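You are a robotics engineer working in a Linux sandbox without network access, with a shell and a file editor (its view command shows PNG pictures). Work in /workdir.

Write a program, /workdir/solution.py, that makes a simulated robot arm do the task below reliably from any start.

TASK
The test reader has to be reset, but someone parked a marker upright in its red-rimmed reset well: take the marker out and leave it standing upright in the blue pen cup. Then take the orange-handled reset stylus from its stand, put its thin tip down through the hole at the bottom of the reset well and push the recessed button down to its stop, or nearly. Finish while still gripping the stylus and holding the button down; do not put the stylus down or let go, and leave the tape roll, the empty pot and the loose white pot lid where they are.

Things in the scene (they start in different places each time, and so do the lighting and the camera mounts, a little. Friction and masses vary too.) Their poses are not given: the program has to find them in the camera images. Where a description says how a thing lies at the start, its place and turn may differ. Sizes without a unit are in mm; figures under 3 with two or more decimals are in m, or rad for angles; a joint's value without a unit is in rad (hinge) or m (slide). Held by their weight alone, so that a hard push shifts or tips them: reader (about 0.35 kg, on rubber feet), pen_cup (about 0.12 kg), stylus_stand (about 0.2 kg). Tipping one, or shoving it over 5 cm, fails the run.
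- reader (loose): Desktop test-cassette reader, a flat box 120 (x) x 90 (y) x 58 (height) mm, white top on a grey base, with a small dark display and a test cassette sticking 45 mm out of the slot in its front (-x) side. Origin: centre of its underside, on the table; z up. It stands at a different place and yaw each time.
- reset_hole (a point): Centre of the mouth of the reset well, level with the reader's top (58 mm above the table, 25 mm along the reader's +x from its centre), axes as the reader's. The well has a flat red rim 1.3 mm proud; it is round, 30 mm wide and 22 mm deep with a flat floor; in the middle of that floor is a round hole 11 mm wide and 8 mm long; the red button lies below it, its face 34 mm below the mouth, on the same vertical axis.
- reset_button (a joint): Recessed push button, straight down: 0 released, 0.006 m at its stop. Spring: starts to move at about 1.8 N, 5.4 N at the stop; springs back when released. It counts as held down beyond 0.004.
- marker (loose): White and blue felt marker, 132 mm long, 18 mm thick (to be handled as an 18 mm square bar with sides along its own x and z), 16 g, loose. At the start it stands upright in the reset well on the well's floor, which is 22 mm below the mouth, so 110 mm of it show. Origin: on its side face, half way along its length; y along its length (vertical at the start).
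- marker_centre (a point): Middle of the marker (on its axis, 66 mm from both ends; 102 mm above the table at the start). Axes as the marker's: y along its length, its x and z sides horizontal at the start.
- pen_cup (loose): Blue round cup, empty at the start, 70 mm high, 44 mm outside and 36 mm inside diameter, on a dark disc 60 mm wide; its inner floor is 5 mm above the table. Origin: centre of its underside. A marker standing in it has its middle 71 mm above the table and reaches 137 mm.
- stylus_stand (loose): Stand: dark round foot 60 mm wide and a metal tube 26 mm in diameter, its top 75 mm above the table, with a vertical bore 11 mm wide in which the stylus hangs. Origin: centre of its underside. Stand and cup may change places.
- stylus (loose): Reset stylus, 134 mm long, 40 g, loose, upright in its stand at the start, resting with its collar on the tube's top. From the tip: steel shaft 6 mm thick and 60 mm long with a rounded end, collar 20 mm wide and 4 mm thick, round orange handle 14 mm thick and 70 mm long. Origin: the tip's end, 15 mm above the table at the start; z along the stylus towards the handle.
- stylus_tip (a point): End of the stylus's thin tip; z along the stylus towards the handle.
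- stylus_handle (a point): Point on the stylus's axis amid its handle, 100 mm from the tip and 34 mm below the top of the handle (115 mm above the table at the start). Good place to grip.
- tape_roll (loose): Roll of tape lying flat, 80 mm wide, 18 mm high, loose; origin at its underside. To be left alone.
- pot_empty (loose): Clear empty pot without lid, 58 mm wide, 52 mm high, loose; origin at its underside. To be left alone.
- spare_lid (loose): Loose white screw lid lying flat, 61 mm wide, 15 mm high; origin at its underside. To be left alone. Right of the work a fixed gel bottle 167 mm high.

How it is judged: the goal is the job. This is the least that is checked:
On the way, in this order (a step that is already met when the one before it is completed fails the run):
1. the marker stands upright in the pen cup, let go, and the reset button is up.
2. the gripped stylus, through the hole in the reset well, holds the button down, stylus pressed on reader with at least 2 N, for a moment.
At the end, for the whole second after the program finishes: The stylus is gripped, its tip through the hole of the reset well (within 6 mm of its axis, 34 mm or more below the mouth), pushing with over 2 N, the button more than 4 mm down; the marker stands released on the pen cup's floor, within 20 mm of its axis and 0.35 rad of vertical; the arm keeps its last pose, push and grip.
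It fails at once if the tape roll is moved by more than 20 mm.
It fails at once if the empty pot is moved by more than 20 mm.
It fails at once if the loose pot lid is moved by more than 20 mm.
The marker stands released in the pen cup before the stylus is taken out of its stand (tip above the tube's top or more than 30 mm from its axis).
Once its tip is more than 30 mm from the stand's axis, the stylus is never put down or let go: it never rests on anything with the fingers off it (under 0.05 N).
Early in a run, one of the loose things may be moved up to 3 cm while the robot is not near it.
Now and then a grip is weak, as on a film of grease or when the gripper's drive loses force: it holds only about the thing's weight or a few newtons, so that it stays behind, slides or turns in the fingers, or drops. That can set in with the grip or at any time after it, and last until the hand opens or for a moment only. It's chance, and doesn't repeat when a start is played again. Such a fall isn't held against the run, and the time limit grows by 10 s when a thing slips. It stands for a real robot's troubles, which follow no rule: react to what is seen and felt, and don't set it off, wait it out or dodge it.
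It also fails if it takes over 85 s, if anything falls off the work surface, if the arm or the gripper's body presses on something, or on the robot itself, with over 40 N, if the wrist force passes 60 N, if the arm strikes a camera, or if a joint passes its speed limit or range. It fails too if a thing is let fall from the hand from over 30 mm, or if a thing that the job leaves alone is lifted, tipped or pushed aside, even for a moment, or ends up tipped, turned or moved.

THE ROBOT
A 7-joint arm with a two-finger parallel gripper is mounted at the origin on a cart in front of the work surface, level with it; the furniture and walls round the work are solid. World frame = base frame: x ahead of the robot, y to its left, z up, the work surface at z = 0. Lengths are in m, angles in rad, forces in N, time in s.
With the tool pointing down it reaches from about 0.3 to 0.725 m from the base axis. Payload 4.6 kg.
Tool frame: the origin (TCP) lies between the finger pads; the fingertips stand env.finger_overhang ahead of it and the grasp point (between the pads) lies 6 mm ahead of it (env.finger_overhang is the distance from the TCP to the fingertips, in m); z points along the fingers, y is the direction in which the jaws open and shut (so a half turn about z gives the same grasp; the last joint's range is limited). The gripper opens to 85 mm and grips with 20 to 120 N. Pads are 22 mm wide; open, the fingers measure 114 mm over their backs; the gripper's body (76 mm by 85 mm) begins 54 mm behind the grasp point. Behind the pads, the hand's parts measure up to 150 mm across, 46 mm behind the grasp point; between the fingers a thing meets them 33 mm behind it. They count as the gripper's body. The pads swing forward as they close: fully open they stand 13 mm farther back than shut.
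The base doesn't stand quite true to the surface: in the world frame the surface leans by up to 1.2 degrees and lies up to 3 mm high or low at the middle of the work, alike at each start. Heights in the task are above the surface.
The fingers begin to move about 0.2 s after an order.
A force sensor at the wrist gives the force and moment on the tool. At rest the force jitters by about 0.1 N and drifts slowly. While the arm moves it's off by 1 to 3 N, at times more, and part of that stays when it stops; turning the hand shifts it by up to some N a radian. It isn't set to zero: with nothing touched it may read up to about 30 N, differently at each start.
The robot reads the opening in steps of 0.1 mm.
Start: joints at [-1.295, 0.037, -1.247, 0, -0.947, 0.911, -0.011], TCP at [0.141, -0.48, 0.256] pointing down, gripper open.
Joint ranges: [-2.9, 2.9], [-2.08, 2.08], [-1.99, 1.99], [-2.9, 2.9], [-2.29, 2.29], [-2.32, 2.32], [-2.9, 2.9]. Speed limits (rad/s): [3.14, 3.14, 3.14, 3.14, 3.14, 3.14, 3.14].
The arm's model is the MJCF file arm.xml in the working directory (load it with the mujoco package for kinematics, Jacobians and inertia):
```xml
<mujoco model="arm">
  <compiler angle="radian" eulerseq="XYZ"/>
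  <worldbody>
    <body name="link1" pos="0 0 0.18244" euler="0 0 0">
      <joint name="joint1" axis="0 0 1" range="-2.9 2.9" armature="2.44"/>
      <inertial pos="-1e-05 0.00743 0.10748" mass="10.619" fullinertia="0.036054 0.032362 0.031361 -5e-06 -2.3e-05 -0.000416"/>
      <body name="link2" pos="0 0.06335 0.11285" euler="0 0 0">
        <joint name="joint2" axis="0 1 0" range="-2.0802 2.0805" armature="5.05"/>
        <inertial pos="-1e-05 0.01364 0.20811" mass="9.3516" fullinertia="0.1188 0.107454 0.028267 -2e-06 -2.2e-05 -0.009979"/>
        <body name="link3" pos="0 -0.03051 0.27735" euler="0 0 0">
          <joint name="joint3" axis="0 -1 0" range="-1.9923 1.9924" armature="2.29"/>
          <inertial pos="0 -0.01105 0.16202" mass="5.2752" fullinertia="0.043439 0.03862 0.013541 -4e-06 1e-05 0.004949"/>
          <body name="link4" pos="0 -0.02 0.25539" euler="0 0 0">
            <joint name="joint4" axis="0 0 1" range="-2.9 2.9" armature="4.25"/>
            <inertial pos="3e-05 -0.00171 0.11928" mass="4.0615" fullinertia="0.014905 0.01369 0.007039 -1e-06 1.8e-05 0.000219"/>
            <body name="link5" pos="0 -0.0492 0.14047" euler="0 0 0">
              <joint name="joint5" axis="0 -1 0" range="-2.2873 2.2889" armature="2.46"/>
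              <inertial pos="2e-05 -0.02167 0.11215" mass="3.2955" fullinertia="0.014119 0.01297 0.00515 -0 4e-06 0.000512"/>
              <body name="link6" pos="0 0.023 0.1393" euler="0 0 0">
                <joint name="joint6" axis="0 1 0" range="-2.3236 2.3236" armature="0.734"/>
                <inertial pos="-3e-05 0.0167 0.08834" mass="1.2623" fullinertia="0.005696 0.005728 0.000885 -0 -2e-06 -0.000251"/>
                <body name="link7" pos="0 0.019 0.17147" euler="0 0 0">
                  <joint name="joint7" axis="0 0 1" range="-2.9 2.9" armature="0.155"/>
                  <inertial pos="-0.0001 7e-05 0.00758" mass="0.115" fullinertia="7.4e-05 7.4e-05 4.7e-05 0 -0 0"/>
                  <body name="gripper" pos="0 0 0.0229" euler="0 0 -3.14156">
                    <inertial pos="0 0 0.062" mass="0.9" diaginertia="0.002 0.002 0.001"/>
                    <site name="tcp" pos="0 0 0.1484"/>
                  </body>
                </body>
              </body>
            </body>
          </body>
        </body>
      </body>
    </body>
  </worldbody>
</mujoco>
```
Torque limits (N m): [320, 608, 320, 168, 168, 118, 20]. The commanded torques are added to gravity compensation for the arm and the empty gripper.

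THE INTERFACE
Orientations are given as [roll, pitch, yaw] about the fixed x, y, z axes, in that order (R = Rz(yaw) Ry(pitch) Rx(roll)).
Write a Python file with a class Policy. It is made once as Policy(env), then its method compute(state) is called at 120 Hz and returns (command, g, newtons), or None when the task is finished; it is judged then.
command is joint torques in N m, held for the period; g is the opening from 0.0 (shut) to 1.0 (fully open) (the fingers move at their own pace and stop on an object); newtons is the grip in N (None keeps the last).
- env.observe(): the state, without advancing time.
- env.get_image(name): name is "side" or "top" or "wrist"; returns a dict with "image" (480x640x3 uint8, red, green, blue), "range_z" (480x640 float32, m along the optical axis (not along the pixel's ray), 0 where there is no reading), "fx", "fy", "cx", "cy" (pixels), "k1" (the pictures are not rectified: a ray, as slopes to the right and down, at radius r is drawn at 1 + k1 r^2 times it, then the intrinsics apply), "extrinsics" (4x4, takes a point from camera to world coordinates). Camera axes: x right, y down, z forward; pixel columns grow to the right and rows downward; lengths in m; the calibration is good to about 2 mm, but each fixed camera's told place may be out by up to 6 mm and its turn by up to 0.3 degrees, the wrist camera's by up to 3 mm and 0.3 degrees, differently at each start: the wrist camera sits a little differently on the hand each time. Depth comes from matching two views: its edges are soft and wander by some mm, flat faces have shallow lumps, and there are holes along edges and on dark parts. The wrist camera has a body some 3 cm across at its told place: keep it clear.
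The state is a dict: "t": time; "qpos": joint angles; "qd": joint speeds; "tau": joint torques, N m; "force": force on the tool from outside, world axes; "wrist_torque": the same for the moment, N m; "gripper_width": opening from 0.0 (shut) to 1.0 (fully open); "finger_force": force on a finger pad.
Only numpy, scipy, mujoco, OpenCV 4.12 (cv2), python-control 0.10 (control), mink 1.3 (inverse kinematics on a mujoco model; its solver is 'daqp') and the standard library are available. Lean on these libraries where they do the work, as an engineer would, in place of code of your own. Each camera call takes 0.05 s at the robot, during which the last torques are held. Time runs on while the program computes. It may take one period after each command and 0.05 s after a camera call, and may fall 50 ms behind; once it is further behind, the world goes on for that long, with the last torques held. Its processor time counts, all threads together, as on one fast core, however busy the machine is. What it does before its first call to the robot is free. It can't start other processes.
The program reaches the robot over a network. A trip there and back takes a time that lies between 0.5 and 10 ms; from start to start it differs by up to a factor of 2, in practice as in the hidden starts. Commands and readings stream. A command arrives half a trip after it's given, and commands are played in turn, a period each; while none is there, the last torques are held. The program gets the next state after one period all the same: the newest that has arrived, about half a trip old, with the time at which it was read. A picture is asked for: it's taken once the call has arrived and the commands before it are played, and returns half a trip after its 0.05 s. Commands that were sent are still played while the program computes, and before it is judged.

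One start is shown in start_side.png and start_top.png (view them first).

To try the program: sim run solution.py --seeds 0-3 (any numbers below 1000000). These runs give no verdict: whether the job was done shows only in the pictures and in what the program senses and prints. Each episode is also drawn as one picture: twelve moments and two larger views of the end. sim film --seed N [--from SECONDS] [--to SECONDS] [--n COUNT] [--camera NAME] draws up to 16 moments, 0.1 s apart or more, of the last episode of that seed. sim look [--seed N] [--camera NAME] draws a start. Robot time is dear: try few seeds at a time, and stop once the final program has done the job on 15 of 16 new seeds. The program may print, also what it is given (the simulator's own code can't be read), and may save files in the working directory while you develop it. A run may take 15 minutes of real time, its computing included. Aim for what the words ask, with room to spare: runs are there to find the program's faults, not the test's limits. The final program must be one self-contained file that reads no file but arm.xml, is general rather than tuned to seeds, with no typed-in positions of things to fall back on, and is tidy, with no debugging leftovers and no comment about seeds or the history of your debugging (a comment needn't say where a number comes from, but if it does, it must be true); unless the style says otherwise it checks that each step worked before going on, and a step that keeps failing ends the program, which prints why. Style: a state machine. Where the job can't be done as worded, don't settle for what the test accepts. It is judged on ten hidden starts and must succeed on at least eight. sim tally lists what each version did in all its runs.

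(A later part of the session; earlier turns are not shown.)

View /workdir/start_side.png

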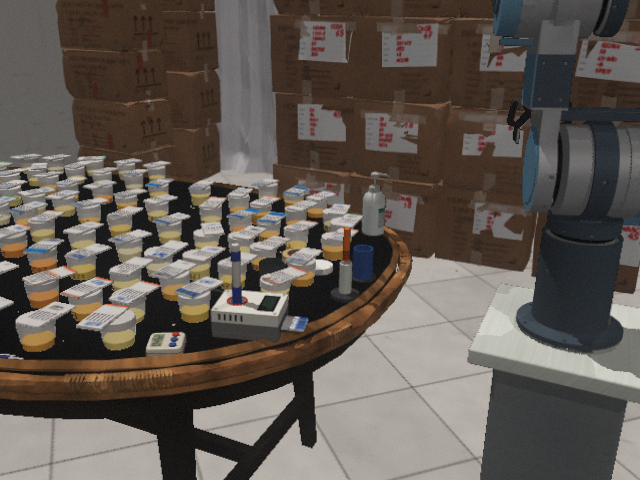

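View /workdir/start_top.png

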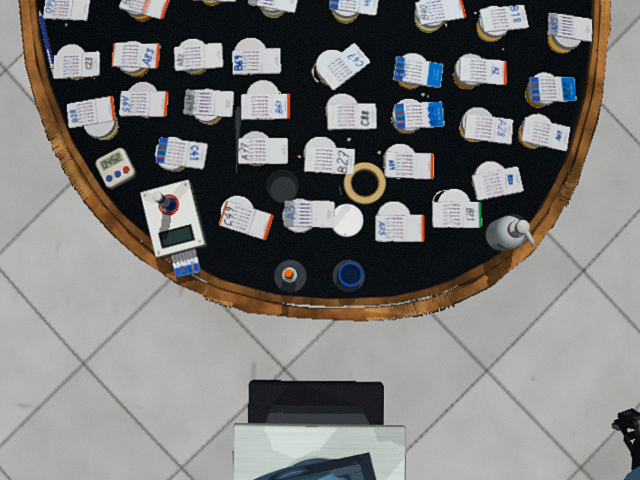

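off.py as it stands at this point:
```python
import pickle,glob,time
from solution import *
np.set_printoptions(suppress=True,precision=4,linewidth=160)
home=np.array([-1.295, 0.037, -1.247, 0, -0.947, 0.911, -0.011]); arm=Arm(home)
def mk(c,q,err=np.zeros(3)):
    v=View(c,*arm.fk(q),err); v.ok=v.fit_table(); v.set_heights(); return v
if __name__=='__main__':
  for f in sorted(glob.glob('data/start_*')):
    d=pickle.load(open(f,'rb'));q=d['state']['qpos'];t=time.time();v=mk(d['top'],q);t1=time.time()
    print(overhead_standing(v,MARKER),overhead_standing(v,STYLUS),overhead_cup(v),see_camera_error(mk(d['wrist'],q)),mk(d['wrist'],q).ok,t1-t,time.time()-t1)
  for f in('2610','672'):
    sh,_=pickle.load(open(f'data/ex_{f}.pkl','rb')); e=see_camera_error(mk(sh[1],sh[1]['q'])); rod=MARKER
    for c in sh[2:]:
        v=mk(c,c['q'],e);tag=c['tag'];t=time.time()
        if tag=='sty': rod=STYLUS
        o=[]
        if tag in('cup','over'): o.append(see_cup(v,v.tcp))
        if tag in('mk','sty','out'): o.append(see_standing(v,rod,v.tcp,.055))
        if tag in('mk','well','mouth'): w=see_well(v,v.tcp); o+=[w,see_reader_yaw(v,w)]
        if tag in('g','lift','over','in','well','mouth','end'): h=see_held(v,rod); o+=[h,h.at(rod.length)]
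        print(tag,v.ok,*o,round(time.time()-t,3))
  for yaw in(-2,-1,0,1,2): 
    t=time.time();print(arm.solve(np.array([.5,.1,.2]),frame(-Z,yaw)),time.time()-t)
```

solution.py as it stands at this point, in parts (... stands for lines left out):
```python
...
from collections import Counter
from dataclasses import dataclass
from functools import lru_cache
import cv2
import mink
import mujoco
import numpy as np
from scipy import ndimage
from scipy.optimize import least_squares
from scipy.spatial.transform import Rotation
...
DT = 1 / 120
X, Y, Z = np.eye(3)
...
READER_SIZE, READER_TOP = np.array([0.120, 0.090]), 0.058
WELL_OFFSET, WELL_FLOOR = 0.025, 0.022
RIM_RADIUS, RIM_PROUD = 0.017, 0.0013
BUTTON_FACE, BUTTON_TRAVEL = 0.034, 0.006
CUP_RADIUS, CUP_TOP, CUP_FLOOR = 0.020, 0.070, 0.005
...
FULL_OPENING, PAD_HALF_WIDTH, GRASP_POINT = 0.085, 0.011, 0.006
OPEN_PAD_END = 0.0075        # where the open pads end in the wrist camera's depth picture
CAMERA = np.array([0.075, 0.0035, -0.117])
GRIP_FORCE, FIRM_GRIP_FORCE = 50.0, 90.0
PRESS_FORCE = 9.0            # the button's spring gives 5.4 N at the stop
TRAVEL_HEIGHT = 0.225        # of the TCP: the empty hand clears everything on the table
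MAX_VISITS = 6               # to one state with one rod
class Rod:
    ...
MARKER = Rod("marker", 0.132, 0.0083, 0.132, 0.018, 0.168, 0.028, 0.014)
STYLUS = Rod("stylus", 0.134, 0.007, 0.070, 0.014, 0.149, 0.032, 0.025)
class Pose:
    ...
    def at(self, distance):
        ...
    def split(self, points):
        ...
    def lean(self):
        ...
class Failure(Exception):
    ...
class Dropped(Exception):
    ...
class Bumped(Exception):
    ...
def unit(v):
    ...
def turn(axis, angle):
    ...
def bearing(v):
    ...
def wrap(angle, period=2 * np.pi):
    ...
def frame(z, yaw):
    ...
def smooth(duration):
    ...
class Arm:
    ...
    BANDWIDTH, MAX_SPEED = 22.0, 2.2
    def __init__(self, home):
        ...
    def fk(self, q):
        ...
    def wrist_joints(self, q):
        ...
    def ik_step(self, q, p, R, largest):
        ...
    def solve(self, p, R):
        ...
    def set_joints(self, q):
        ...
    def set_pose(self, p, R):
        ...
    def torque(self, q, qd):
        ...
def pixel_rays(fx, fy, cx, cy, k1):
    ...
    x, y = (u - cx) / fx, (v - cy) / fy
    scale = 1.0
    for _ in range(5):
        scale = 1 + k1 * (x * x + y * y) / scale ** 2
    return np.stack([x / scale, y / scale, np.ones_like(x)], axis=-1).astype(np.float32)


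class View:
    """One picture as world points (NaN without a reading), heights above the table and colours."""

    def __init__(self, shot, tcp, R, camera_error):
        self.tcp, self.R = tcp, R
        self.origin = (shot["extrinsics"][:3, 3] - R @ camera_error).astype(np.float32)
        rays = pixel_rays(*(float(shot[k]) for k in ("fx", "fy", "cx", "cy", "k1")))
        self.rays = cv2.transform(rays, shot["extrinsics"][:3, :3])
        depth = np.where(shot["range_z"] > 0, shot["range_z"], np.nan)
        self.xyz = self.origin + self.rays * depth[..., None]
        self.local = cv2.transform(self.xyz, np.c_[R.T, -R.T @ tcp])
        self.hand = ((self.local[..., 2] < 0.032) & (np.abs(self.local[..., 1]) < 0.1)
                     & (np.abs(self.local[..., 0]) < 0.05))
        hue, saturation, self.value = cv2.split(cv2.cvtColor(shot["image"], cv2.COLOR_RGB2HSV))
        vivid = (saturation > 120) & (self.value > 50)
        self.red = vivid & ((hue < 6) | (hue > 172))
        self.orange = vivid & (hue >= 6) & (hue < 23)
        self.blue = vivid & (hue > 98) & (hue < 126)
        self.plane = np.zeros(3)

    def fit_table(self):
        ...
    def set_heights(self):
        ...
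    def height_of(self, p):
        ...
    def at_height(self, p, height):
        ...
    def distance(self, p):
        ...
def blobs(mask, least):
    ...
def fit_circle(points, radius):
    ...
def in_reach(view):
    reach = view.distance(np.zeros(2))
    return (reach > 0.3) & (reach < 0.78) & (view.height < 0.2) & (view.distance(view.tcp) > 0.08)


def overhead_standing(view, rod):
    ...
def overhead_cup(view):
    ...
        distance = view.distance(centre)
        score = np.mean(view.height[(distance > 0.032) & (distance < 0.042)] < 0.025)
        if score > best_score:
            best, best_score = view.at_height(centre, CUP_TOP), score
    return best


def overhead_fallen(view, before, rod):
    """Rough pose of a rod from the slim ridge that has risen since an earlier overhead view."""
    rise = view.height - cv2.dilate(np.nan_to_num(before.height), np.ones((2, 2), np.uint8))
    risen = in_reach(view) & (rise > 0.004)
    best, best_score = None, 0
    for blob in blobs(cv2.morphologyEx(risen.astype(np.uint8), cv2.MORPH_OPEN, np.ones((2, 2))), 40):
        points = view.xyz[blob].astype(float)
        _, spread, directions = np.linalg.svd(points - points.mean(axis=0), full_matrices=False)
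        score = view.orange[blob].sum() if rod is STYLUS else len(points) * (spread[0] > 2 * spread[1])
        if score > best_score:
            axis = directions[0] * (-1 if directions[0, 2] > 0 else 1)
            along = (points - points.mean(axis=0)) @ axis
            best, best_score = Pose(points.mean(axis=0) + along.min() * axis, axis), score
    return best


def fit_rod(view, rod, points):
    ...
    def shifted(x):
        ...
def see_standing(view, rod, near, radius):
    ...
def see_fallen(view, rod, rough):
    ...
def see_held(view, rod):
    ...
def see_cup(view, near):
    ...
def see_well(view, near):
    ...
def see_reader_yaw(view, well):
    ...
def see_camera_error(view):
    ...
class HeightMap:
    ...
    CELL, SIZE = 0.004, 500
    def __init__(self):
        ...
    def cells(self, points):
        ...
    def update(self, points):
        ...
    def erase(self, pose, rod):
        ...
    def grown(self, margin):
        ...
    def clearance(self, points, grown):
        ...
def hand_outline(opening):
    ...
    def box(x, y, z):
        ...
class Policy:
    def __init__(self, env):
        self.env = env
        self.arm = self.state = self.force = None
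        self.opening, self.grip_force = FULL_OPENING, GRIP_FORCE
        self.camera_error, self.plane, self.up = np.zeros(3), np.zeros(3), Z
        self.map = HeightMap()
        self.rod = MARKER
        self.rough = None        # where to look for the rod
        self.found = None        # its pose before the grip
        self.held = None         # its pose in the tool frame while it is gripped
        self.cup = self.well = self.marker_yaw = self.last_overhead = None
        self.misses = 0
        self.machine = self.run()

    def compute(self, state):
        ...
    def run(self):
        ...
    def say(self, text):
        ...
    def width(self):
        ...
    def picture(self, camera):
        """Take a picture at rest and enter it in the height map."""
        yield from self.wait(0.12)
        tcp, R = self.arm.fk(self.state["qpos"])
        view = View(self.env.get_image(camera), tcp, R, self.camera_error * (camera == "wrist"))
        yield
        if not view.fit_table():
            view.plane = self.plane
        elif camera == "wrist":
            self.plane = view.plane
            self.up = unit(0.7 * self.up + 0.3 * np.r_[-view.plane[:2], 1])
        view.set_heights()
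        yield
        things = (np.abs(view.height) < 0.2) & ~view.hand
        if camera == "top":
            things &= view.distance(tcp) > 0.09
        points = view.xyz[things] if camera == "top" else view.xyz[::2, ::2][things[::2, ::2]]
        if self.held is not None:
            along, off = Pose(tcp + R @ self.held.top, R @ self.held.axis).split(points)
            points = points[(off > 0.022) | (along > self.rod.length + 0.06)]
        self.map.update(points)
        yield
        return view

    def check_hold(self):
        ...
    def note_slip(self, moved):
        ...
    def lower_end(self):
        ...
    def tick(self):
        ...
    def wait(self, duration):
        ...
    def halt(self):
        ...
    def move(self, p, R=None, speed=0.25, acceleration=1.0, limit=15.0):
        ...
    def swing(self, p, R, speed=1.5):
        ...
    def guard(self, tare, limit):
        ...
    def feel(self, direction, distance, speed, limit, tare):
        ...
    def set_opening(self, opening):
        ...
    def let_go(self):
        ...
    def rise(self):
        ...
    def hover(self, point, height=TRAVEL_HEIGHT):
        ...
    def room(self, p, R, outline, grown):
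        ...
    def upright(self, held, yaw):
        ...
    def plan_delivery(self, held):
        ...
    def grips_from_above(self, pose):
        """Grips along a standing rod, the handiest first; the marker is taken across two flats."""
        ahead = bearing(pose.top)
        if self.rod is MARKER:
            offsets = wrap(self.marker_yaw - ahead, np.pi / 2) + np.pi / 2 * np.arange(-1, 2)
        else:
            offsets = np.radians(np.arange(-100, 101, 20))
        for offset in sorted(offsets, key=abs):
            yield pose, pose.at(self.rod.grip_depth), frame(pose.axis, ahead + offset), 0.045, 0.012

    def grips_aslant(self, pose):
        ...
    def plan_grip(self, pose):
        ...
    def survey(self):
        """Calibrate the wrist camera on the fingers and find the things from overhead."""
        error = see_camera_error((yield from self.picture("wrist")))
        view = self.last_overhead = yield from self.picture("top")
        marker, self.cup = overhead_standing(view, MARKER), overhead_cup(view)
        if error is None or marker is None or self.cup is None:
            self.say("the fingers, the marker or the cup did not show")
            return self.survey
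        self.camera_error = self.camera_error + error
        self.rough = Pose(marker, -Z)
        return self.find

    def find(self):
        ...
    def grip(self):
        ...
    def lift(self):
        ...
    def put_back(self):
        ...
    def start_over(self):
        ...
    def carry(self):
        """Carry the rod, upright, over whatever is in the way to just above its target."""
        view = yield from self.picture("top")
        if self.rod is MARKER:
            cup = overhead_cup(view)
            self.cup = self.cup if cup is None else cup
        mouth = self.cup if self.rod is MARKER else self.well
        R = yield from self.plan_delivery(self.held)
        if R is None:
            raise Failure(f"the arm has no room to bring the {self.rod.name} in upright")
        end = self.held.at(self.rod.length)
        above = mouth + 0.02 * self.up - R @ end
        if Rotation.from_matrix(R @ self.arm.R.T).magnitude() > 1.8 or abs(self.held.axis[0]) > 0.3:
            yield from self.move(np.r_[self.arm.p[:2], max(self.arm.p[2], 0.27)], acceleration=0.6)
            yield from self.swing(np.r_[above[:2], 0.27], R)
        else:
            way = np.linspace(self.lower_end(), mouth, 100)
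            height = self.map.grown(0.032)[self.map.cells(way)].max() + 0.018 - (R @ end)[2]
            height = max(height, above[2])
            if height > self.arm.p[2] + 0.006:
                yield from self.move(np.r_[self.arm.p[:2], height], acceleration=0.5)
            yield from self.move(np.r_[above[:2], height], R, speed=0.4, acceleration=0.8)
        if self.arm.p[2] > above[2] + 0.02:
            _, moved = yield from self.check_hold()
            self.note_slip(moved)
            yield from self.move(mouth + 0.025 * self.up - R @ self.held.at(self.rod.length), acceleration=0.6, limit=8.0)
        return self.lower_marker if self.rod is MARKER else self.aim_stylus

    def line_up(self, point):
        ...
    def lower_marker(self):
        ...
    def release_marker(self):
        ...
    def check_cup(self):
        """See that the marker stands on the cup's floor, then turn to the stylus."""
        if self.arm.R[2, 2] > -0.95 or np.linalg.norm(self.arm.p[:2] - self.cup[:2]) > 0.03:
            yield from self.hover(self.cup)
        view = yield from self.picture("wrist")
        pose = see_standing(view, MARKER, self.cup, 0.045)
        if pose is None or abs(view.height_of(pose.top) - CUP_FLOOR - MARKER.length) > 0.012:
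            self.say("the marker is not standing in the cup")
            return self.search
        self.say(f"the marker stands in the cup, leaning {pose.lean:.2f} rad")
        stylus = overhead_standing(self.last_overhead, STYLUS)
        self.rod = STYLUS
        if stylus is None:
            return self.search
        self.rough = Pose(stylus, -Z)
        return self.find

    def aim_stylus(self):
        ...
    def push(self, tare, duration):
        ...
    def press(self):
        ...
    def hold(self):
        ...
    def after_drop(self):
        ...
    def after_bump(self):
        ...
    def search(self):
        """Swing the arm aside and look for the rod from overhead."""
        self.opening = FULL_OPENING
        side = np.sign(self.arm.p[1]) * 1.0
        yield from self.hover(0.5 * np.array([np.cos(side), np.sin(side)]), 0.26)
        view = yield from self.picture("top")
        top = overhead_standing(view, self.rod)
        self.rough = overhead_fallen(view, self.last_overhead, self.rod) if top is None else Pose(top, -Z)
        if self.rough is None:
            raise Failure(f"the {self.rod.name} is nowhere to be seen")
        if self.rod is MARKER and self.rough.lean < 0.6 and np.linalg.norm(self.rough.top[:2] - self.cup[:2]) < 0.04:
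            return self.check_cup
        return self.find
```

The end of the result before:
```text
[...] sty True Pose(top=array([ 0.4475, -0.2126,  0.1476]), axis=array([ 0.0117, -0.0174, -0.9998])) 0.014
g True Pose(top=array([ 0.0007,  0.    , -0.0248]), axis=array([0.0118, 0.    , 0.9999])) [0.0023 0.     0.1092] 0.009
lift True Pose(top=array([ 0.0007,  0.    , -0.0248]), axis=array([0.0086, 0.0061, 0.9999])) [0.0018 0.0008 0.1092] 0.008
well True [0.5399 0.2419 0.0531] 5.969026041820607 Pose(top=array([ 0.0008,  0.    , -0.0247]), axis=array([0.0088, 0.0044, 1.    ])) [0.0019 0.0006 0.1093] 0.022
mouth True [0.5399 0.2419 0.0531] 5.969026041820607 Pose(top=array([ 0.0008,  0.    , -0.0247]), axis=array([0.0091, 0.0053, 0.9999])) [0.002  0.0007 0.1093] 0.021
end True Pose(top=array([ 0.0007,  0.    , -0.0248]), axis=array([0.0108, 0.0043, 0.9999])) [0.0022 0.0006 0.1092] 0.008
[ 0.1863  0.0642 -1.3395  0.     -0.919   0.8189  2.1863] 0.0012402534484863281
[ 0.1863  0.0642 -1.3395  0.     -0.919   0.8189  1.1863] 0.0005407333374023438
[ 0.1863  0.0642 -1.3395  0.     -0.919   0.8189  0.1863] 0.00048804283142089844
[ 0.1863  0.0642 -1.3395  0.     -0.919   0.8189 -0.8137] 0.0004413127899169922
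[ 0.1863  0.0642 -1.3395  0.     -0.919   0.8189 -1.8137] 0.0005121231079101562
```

```bash
cd /workdir; python - <<'E'
s=open('solution.py').read()
s=s.replace('''def overhead_fallen(view, before, rod):
    """Rough pose of a rod from the slim ridge that has risen since an earlier overhead view."""
    rise = view.height - cv2.dilate(np.nan_to_num(before.height), np.ones((2, 2), np.uint8))''','''def overhead_fallen(view, backdrop, rod):
    """Rough pose of a rod from the slim ridge that stands above the heights seen earlier."""
    rise = view.height - cv2.dilate(backdrop, np.ones((2, 2), np.uint8))''')
s=s.replace("self.cup = self.well = self.marker_yaw = self.last_overhead = None","self.backdrop = None     # the overhead camera's heights before the rod was carried\n        self.cup = self.well = self.stand = self.marker_yaw = self.tare = None")
s=s.replace('''view = self.last_overhead = yield from self.picture("top")
        marker, self.cup = overhead_standing(view, MARKER), overhead_cup(view)
        if error is None or marker is None or self.cup is None:
            self.say("the fingers, the marker or the cup did not show")
            return self.survey
''','''view = yield from self.picture("top")
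        marker, self.stand = overhead_standing(view, MARKER), overhead_standing(view, STYLUS)
        self.cup, self.backdrop = overhead_cup(view), np.nan_to_num(view.height)
        if any(seen is None for seen in (error, marker, self.stand, self.cup)):
            self.say("the fingers, the marker, the stylus or the cup did not show")
            return self.survey
''')
s=s.replace('''        if self.rod is MARKER:
            cup = overhead_cup(view)
            self.cup = self.cup if cup is None else cup
''','''        self.backdrop = np.where(in_reach(view), view.height, self.backdrop)
        if self.rod is MARKER:
            cup, stand = overhead_cup(view), overhead_standing(view, STYLUS)
            self.cup = self.cup if cup is None else cup
            self.stand = self.stand if stand is None else stand
''')
s=s.replace('''        stylus = overhead_standing(self.last_overhead, STYLUS)
        self.rod = STYLUS
        if stylus is None:
            return self.search
        self.rough = Pose(stylus, -Z)
''','''        self.rod, self.rough = STYLUS, Pose(self.stand, -Z)
''')
s=s.replace("view, self.last_overhead, self.rod","view, self.backdrop, self.rod")
open('solution.py','w').write(s)
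E
cat solution.py dbg_tail.py > dbg.py; time sim run dbg.py --seeds 0-3
```

```text
seed 0: ran (4.03 s)
  peaks (forces smoothed over 0.04 s; joint_speed as a share of its limit): {'wrist_N': 1.34, 'joint_speed': 0.48}
  printed:
    id 900_1738
      2.7 s  giving up: there is no room to grip the marker where it is
    survey@0.0 find@0.4 grip@2.7
seed 1: ran (4.15 s)
  peaks (forces smoothed over 0.04 s; joint_speed as a share of its limit): {'wrist_N': 1.34, 'joint_speed': 0.48}
  printed:
    id 261_1651
      2.9 s  giving up: there is no room to grip the marker where it is
    survey@0.0 find@0.4 grip@2.8
seed 2: ran (4.04 s)
  peaks (forces smoothed over 0.04 s; joint_speed as a share of its limit): {'wrist_N': 1.32, 'joint_speed': 0.48}
  printed:
    id 67_634
      2.7 s  giving up: there is no room to grip the marker where it is
    survey@0.0 find@0.4 grip@2.7
seed 3: ran (4.08 s)
  peaks (forces smoothed over 0.04 s; joint_speed as a share of its limit): {'wrist_N': 1.3, 'joint_speed': 0.48}
  printed:
    id 818_5
      2.8 s  giving up: there is no room to grip the marker where it is
    survey@0.0 find@0.4 grip@2.8
seed 0 drawn, picture: /workdir/pics/film_15_0.png
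seed 1 drawn, picture: /workdir/pics/film_15_1.png
seed 2 drawn, picture: /workdir/pics/film_15_2.png
seed 3 drawn, picture: /workdir/pics/film_15_3.png
4 run

real	0m22.446s
user	0m0.026s
sys	0m0.011s
```

```bash
cd /workdir; cat > rp.py <<'E'
from off import *
import sys
import matplotlib; matplotlib.use('Agg'); import matplotlib.pyplot as plt
def drain(g):
    try:
        while True: next(g)
    except StopIteration as e: return e.value
class E: finger_overhang=.025
def replay(id,upto=None):
    sh,log=pickle.load(open(f'data/r_{id}.pkl','rb')); P=Policy(E()); P.arm=Arm(home); vs=[]
    for c in sh[:upto]:
        P.env.get_image=lambda n:c; P.state=dict(t=c['t'],qpos=c['q'],gripper_width=.2); P.camera_error=c['err']; P.rod=MARKER if c['rod']=='marker' else STYLUS
        P.held=None if c['held'] is None else Pose(*c['held']); vs.append(drain(P.picture(c['name'])))
    return P,sh,vs,log
if __name__=='__main__':
    P,sh,vs,log=replay(sys.argv[1]); pose=see_standing(vs[-1],MARKER,sh[-1]['rough'][0],.055); print(pose); P.map.erase(pose,MARKER)
    plt.figure(figsize=(14,9)); plt.imshow(P.map.z[330:430,160:350],vmin=-.01,vmax=.18,cmap='turbo',origin='lower');plt.colorbar();plt.tight_layout();plt.savefig('o.png')
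E
python rp.py 900_1738
```

View /workdir/o.png

```text
Pose(top=array([0.5507, 0.2412, 0.1636]), axis=array([-0.0004, -0.0031, -1.    ]))
```

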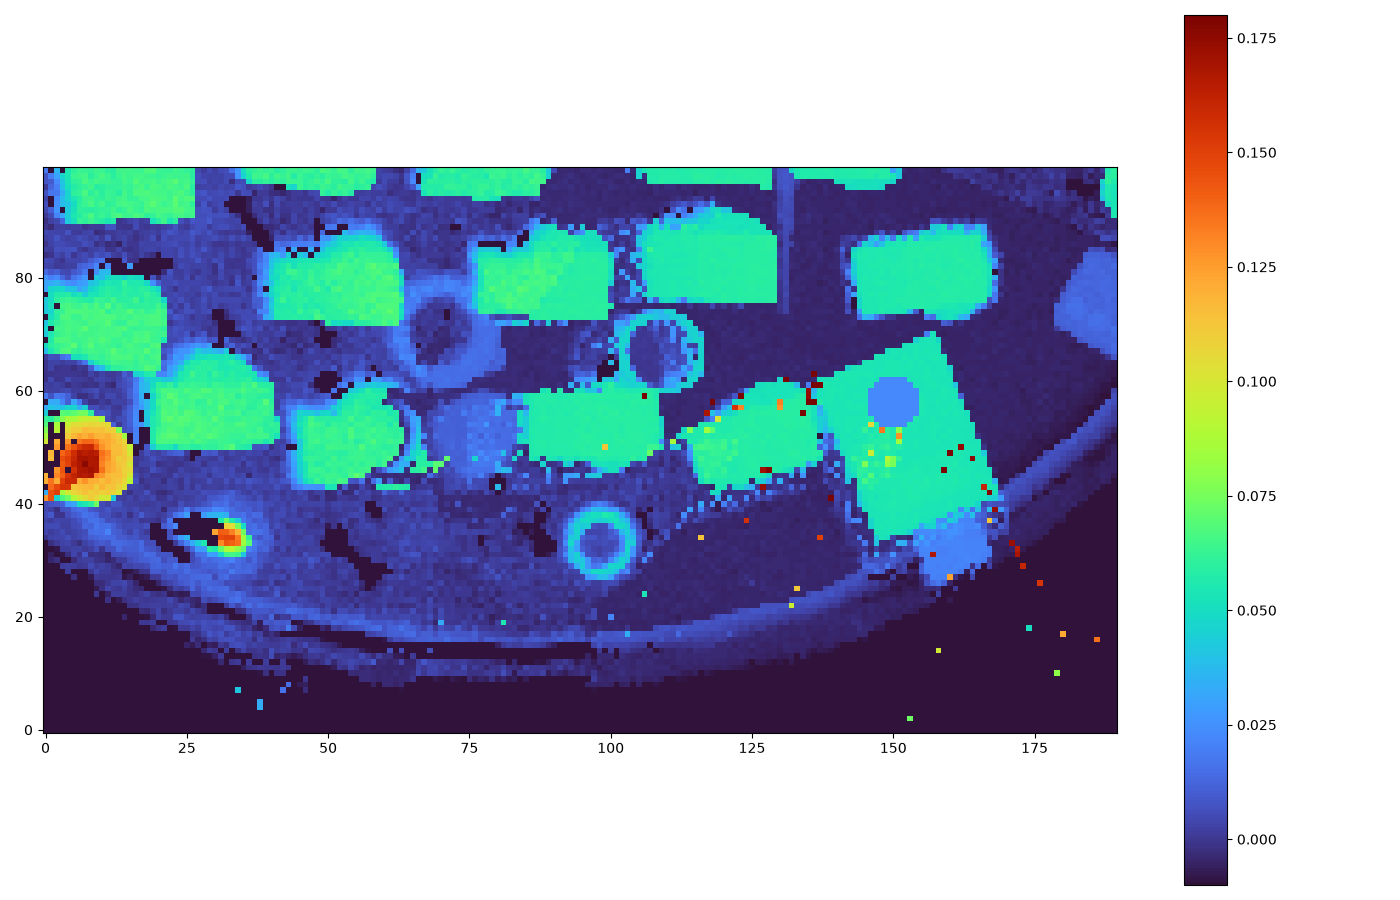

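```bash
cd /workdir; python - <<'E'
s=open('solution.py').read()
s=s.replace('''        self.xyz = self.origin + self.rays * depth[..., None]
''','''        self.xyz = self.origin + self.rays * depth[..., None]
        # Along edges the depth smears between near and far; such pixels are not on any surface.
        self.solid = widen(shot["range_z"], 3) + widen(-np.nan_to_num(depth, nan=9.0), 3) < 0.007
        self.solid &= cv2.blur(np.float32(shot["range_z"] > 0), (3, 3)) > 0.7
''')
s=s.replace('''class View:''','''def widen(image, size):
    """The largest value in a square round each pixel."""
    if image.dtype == bool:
        return widen(image.view(np.uint8), size) > 0
    return cv2.dilate(image, np.ones((size, size), np.uint8))


class View:''')
s=s.replace('''    reach = view.distance(np.zeros(2))
    return (reach > 0.3) & (reach < 0.78) & (view.height < 0.2) & (view.distance(view.tcp) > 0.08)''','''    """The pixels of an overhead view that show the work and not the arm."""
    reach = view.distance(np.zeros(2))
    arm = (view.height > 0.2) | (view.distance(view.tcp) < 0.08)
    return (reach > 0.3) & (reach < 0.78) & ~widen(arm, 11)''')
s=s.replace("cv2.dilate(backdrop, np.ones((2, 2), np.uint8))","widen(backdrop, 2)")
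s=s.replace('''        things = (np.abs(view.height) < 0.2) & ~view.hand
        if camera == "top":
            things &= view.distance(tcp) > 0.09
        points = view.xyz[things] if camera == "top" else view.xyz[::2, ::2][things[::2, ::2]]
''','''        if camera == "top":
            points = view.xyz[in_reach(view)]
        else:
            things = view.solid & (np.abs(view.height) < 0.2) & ~widen(view.hand, 11)
            points = view.xyz[::2, ::2][things[::2, ::2]]
''')
open('solution.py','w').write(s)
E
cat >> rp.py <<'E'
    P.marker_yaw=0; print(drain(P.plan_grip(pose)))
E
python rp.py 818_5; python rp.py 900_1738
```

View /workdir/o.png

```text
Pose(top=array([0.5412, 0.2641, 0.1633]), axis=array([ 0.0033, -0.0085, -1.    ]))
(Pose(top=array([0.5412, 0.2641, 0.1633]), axis=array([ 0.0033, -0.0085, -1.    ])), array([0.5413, 0.2639, 0.1353]), array([[ 1.    ,  0.    ,  0.0033],
       [ 0.    , -1.    , -0.0085],
       [ 0.0033,  0.0085, -1.    ]]), 0.045, Pose(top=array([-0.   ,  0.   , -0.028]), axis=array([-0.,  0.,  1.])))
Pose(top=array([0.5507, 0.2412, 0.1636]), axis=array([-0.0004, -0.0031, -1.    ]))
(Pose(top=array([0.5507, 0.2412, 0.1636]), axis=array([-0.0004, -0.0031, -1.    ])), array([0.5507, 0.2411, 0.1356]), array([[ 1.    ,  0.    , -0.0004],
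       [-0.    , -1.    , -0.0031],
       [-0.0004,  0.0031, -1.    ]]), 0.045, Pose(top=array([-0.   , -0.   , -0.028]), axis=array([0., 0., 1.])))
```

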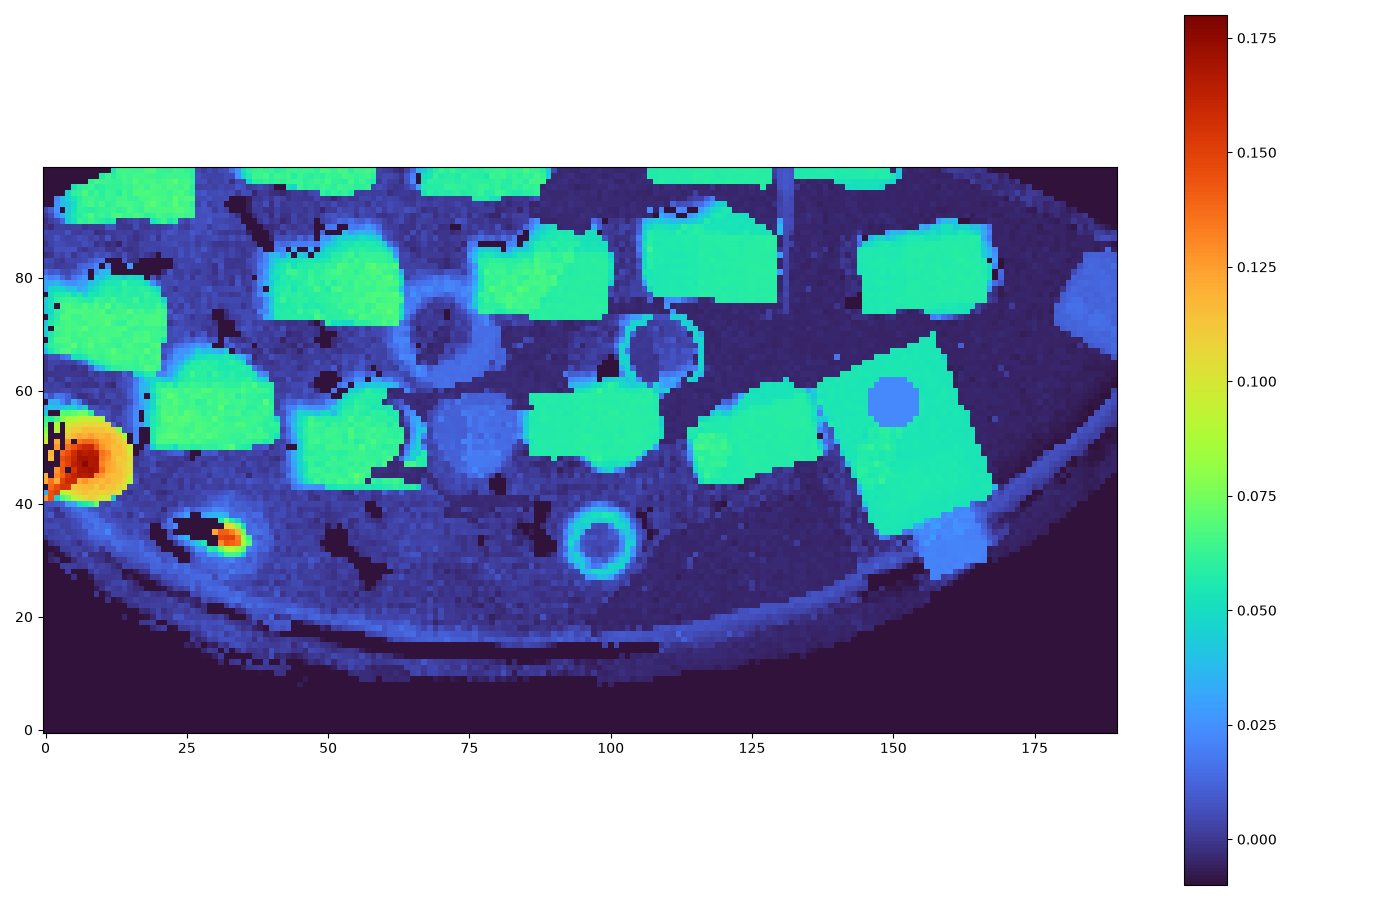

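```bash
cd /workdir; python - <<'E'
s=open('solution.py').read()
s=s.replace('''            points = view.xyz[in_reach(view)]
''','''            points = view.xyz[in_reach(view)]
            points[:, 2] = view.height_of(points) + points[:, :2] @ self.plane[:2] + self.plane[2]
''')
open('solution.py','w').write(s)
E
cat solution.py dbg_tail.py > dbg.py; time sim run dbg.py --seeds 0-3
```

```text
seed 0: ran (27.84 s, 0.05 s of it while the program computed)
  peaks (forces smoothed over 0.04 s; joint_speed as a share of its limit): {'wrist_N': 11.37, 'joint_speed': 0.51}
  printed:
    id 900_1738
     13.3 s  the marker stands in the cup, leaning 0.00 rad
     26.4 s  the tip is 40.0 mm below the mouth
     26.5 s  pushing with 9.8 N
     26.5 s  done: the button is held down
    survey@0.0 find@0.4 grip@2.7 lift@5.2 carry@6.9 lower_marker@8.5 release_marker@11.4 check_cup@13.1 find@13.3 grip@14.5 lift@16.6 carry@18.6 aim_stylus@21.0 press@22.1 hold@26.4
seed 1: ran (28.8 s)
  peaks (forces smoothed over 0.04 s; joint_speed as a share of its limit): {'wrist_N': 12.61, 'joint_speed': 0.48}
  printed:
    id 261_1651
     13.0 s  the marker stands in the cup, leaning 0.01 rad
     27.4 s  the tip is 40.3 mm below the mouth
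     27.5 s  pushing with 10.3 N
     27.5 s  done: the button is held down
    survey@0.0 find@0.4 grip@2.8 lift@4.8 carry@6.6 lower_marker@8.2 release_marker@11.1 check_cup@12.8 find@13.0 grip@13.9 lift@16.1 carry@18.0 aim_stylus@22.1 press@23.0 hold@27.4
seed 2: ran (29.46 s, 0.06 s of it while the program computed)
  peaks (forces smoothed over 0.04 s; joint_speed as a share of its limit): {'wrist_N': 12.39, 'joint_speed': 0.52}
  printed:
    id 67_634
     13.4 s  the marker stands in the cup, leaning 0.01 rad
     28.0 s  the tip is 39.8 mm below the mouth
     28.2 s  pushing with 10.4 N
     28.2 s  done: the button is held down
    survey@0.0 find@0.4 grip@2.7 lift@5.2 carry@6.9 lower_marker@8.6 release_marker@11.6 check_cup@13.2 find@13.4 grip@14.4 lift@16.6 carry@18.5 aim_stylus@22.8 press@23.7 hold@28.0
seed 3: ran (27.77 s)
  peaks (forces smoothed over 0.04 s; joint_speed as a share of its limit): {'wrist_N': 10.64, 'joint_speed': 0.48}
  printed:
    id 818_5
     14.1 s  the marker stands in the cup, leaning 0.01 rad
     26.3 s  the tip is 39.7 mm below the mouth
     26.5 s  pushing with 10.6 N
     26.5 s  done: the button is held down
    survey@0.0 find@0.4 grip@2.8 lift@5.0 carry@6.7 lower_marker@9.4 release_marker@12.3 check_cup@13.9 find@14.1 grip@15.4 lift@17.6 carry@19.6 aim_stylus@21.0 press@22.0 hold@26.3
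seed 0 drawn, picture: /workdir/pics/film_19_0.png
seed 1 drawn, picture: /workdir/pics/film_19_1.png
seed 2 drawn, picture: /workdir/pics/film_19_2.png
seed 3 drawn, picture: /workdir/pics/film_19_3.png
4 run

real	1m13.330s
user	0m0.041s
sys	0m0.001s
```

View /workdir/pics/film_19_3.png

```bash
cd /workdir; time sim run dbg.py --seeds 4-11 | grep -v drawn
```

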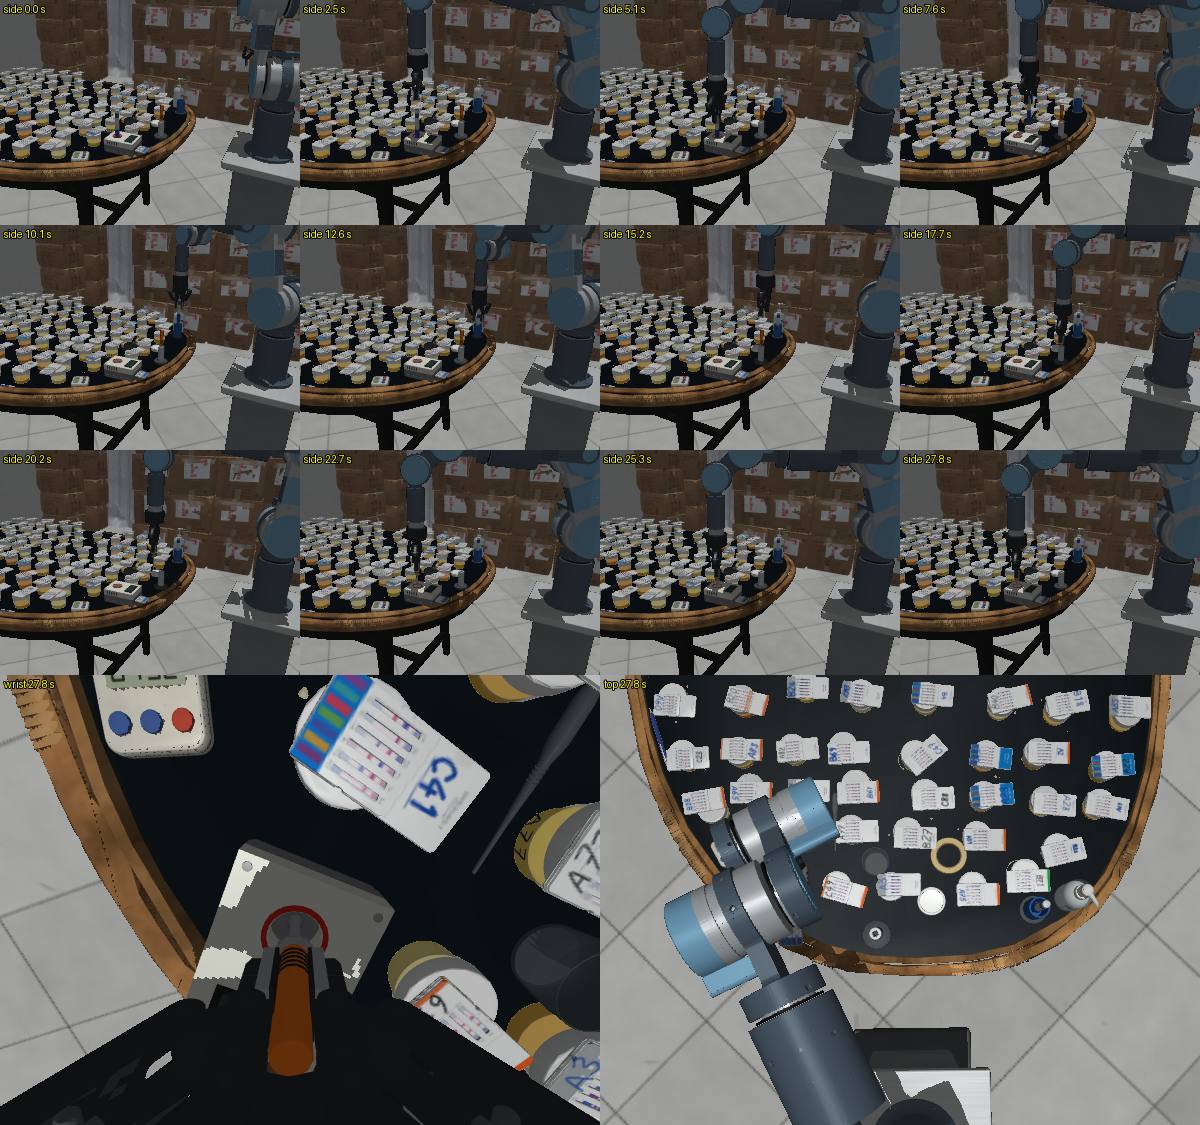

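```text
seed 4: ran (29.27 s)
  peaks (forces smoothed over 0.04 s; joint_speed as a share of its limit): {'wrist_N': 10.65, 'joint_speed': 0.51}
  printed:
    id 2035_168
     13.3 s  the marker stands in the cup, leaning 0.01 rad
     27.8 s  the tip is 40.5 mm below the mouth
     28.0 s  pushing with 10.7 N
     28.0 s  done: the button is held down
    survey@0.0 find@0.4 grip@2.7 lift@5.2 carry@6.9 lower_marker@8.6 release_marker@11.5 check_cup@13.1 find@13.3 grip@14.3 lift@16.5 carry@18.4 aim_stylus@22.5 press@23.5 hold@27.8
seed 5: ran (27.8 s)
  peaks (forces smoothed over 0.04 s; joint_speed as a share of its limit): {'wrist_N': 10.08, 'joint_speed': 0.49}
  printed:
    id 401_2046
     13.5 s  the marker stands in the cup, leaning 0.01 rad
     26.4 s  the tip is 39.9 mm below the mouth
     26.5 s  pushing with 10.6 N
     26.5 s  done: the button is held down
    survey@0.0 find@0.4 grip@2.8 lift@5.1 carry@6.8 lower_marker@8.8 release_marker@11.7 check_cup@13.3 find@13.5 grip@14.4 lift@16.6 carry@18.5 aim_stylus@21.0 press@22.0 hold@26.4
seed 6: ran (26.27 s)
  peaks (forces smoothed over 0.04 s; joint_speed as a share of its limit): {'wrist_N': 11.5, 'joint_speed': 0.48}
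  printed:
    id 910_2311
     13.1 s  the marker stands in the cup, leaning 0.01 rad
     24.8 s  the tip is 40.0 mm below the mouth
     25.0 s  pushing with 10.2 N
     25.0 s  done: the button is held down
    survey@0.0 find@0.4 grip@2.7 lift@5.0 carry@6.8 lower_marker@8.4 release_marker@11.3 check_cup@12.9 find@13.1 grip@13.9 lift@16.1 carry@18.1 aim_stylus@19.5 press@20.5 hold@24.8
seed 7: ran (27.93 s)
  peaks (forces smoothed over 0.04 s; joint_speed as a share of its limit): {'wrist_N': 12.8, 'joint_speed': 0.5}
  printed:
    id 485_1623
     14.2 s  the marker stands in the cup, leaning 0.01 rad
     26.5 s  the tip is 39.6 mm below the mouth
     26.6 s  pushing with 10.2 N
     26.6 s  done: the button is held down
    survey@0.0 find@0.4 grip@2.8 lift@5.2 carry@6.9 lower_marker@9.4 release_marker@12.3 check_cup@14.0 find@14.2 grip@15.4 lift@17.6 carry@19.6 aim_stylus@21.1 press@22.1 hold@26.5
seed 8: ran (27.64 s)
  peaks (forces smoothed over 0.04 s; joint_speed as a share of its limit): {'wrist_N': 11.54, 'joint_speed': 0.48}
  printed:
    id 33_88
     14.0 s  the marker stands in the cup, leaning 0.01 rad
     26.2 s  the tip is 39.9 mm below the mouth
     26.3 s  pushing with 10.5 N
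     26.3 s  done: the button is held down
    survey@0.0 find@0.4 grip@2.8 lift@4.9 carry@6.7 lower_marker@9.2 release_marker@12.2 check_cup@13.8 find@14.0 grip@15.2 lift@17.4 carry@19.4 aim_stylus@20.9 press@21.9 hold@26.2
seed 9: ran (28.03 s, 0.1 s of it while the program computed)
  peaks (forces smoothed over 0.04 s; joint_speed as a share of its limit): {'wrist_N': 12.46, 'joint_speed': 0.48}
  printed:
    id 905_605
     14.1 s  the marker stands in the cup, leaning 0.01 rad
     26.6 s  the tip is 40.2 mm below the mouth
     26.7 s  pushing with 10.0 N
     26.7 s  done: the button is held down
    survey@0.0 find@0.4 grip@2.8 lift@5.0 carry@6.7 lower_marker@9.3 release_marker@12.3 check_cup@13.9 find@14.1 grip@15.1 lift@17.3 carry@19.3 aim_stylus@21.1 press@22.2 hold@26.6
seed 10: ran (30.07 s, 0.05 s of it while the program computed)
  peaks (forces smoothed over 0.04 s; joint_speed as a share of its limit): {'wrist_N': 13.56, 'joint_speed': 0.51}
  printed:
    id 580_3008
     15.4 s  the marker stands in the cup, leaning 0.01 rad
     28.6 s  the stylus has slid 8 mm in the fingers
     28.6 s  the tip is 43.1 mm below the mouth
     28.8 s  pushing with 9.9 N
     28.8 s  done: the button is held down
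    survey@0.0 find@0.4 grip@2.8 lift@5.3 carry@7.0 lower_marker@10.7 release_marker@13.6 check_cup@15.2 find@15.4 grip@16.4 lift@18.6 carry@20.5 aim_stylus@22.1 press@23.1 hold@28.6
seed 11: ran (27.22 s, 0.13 s of it while the program computed)
  peaks (forces smoothed over 0.04 s; joint_speed as a share of its limit): {'wrist_N': 12.65, 'joint_speed': 0.52}
  printed:
    id 1356_864
     13.4 s  the marker stands in the cup, leaning 0.02 rad
     25.8 s  the tip is 40.0 mm below the mouth
     25.9 s  pushing with 10.6 N
     25.9 s  done: the button is held down
    survey@0.0 find@0.4 grip@2.8 lift@5.3 carry@7.0 lower_marker@8.6 release_marker@11.6 check_cup@13.2 find@13.4 grip@14.4 lift@16.6 carry@18.5 aim_stylus@20.5 press@21.5 hold@25.8
8 run

real	3m0.718s
user	0m0.045s
sys	0m0.009s
```

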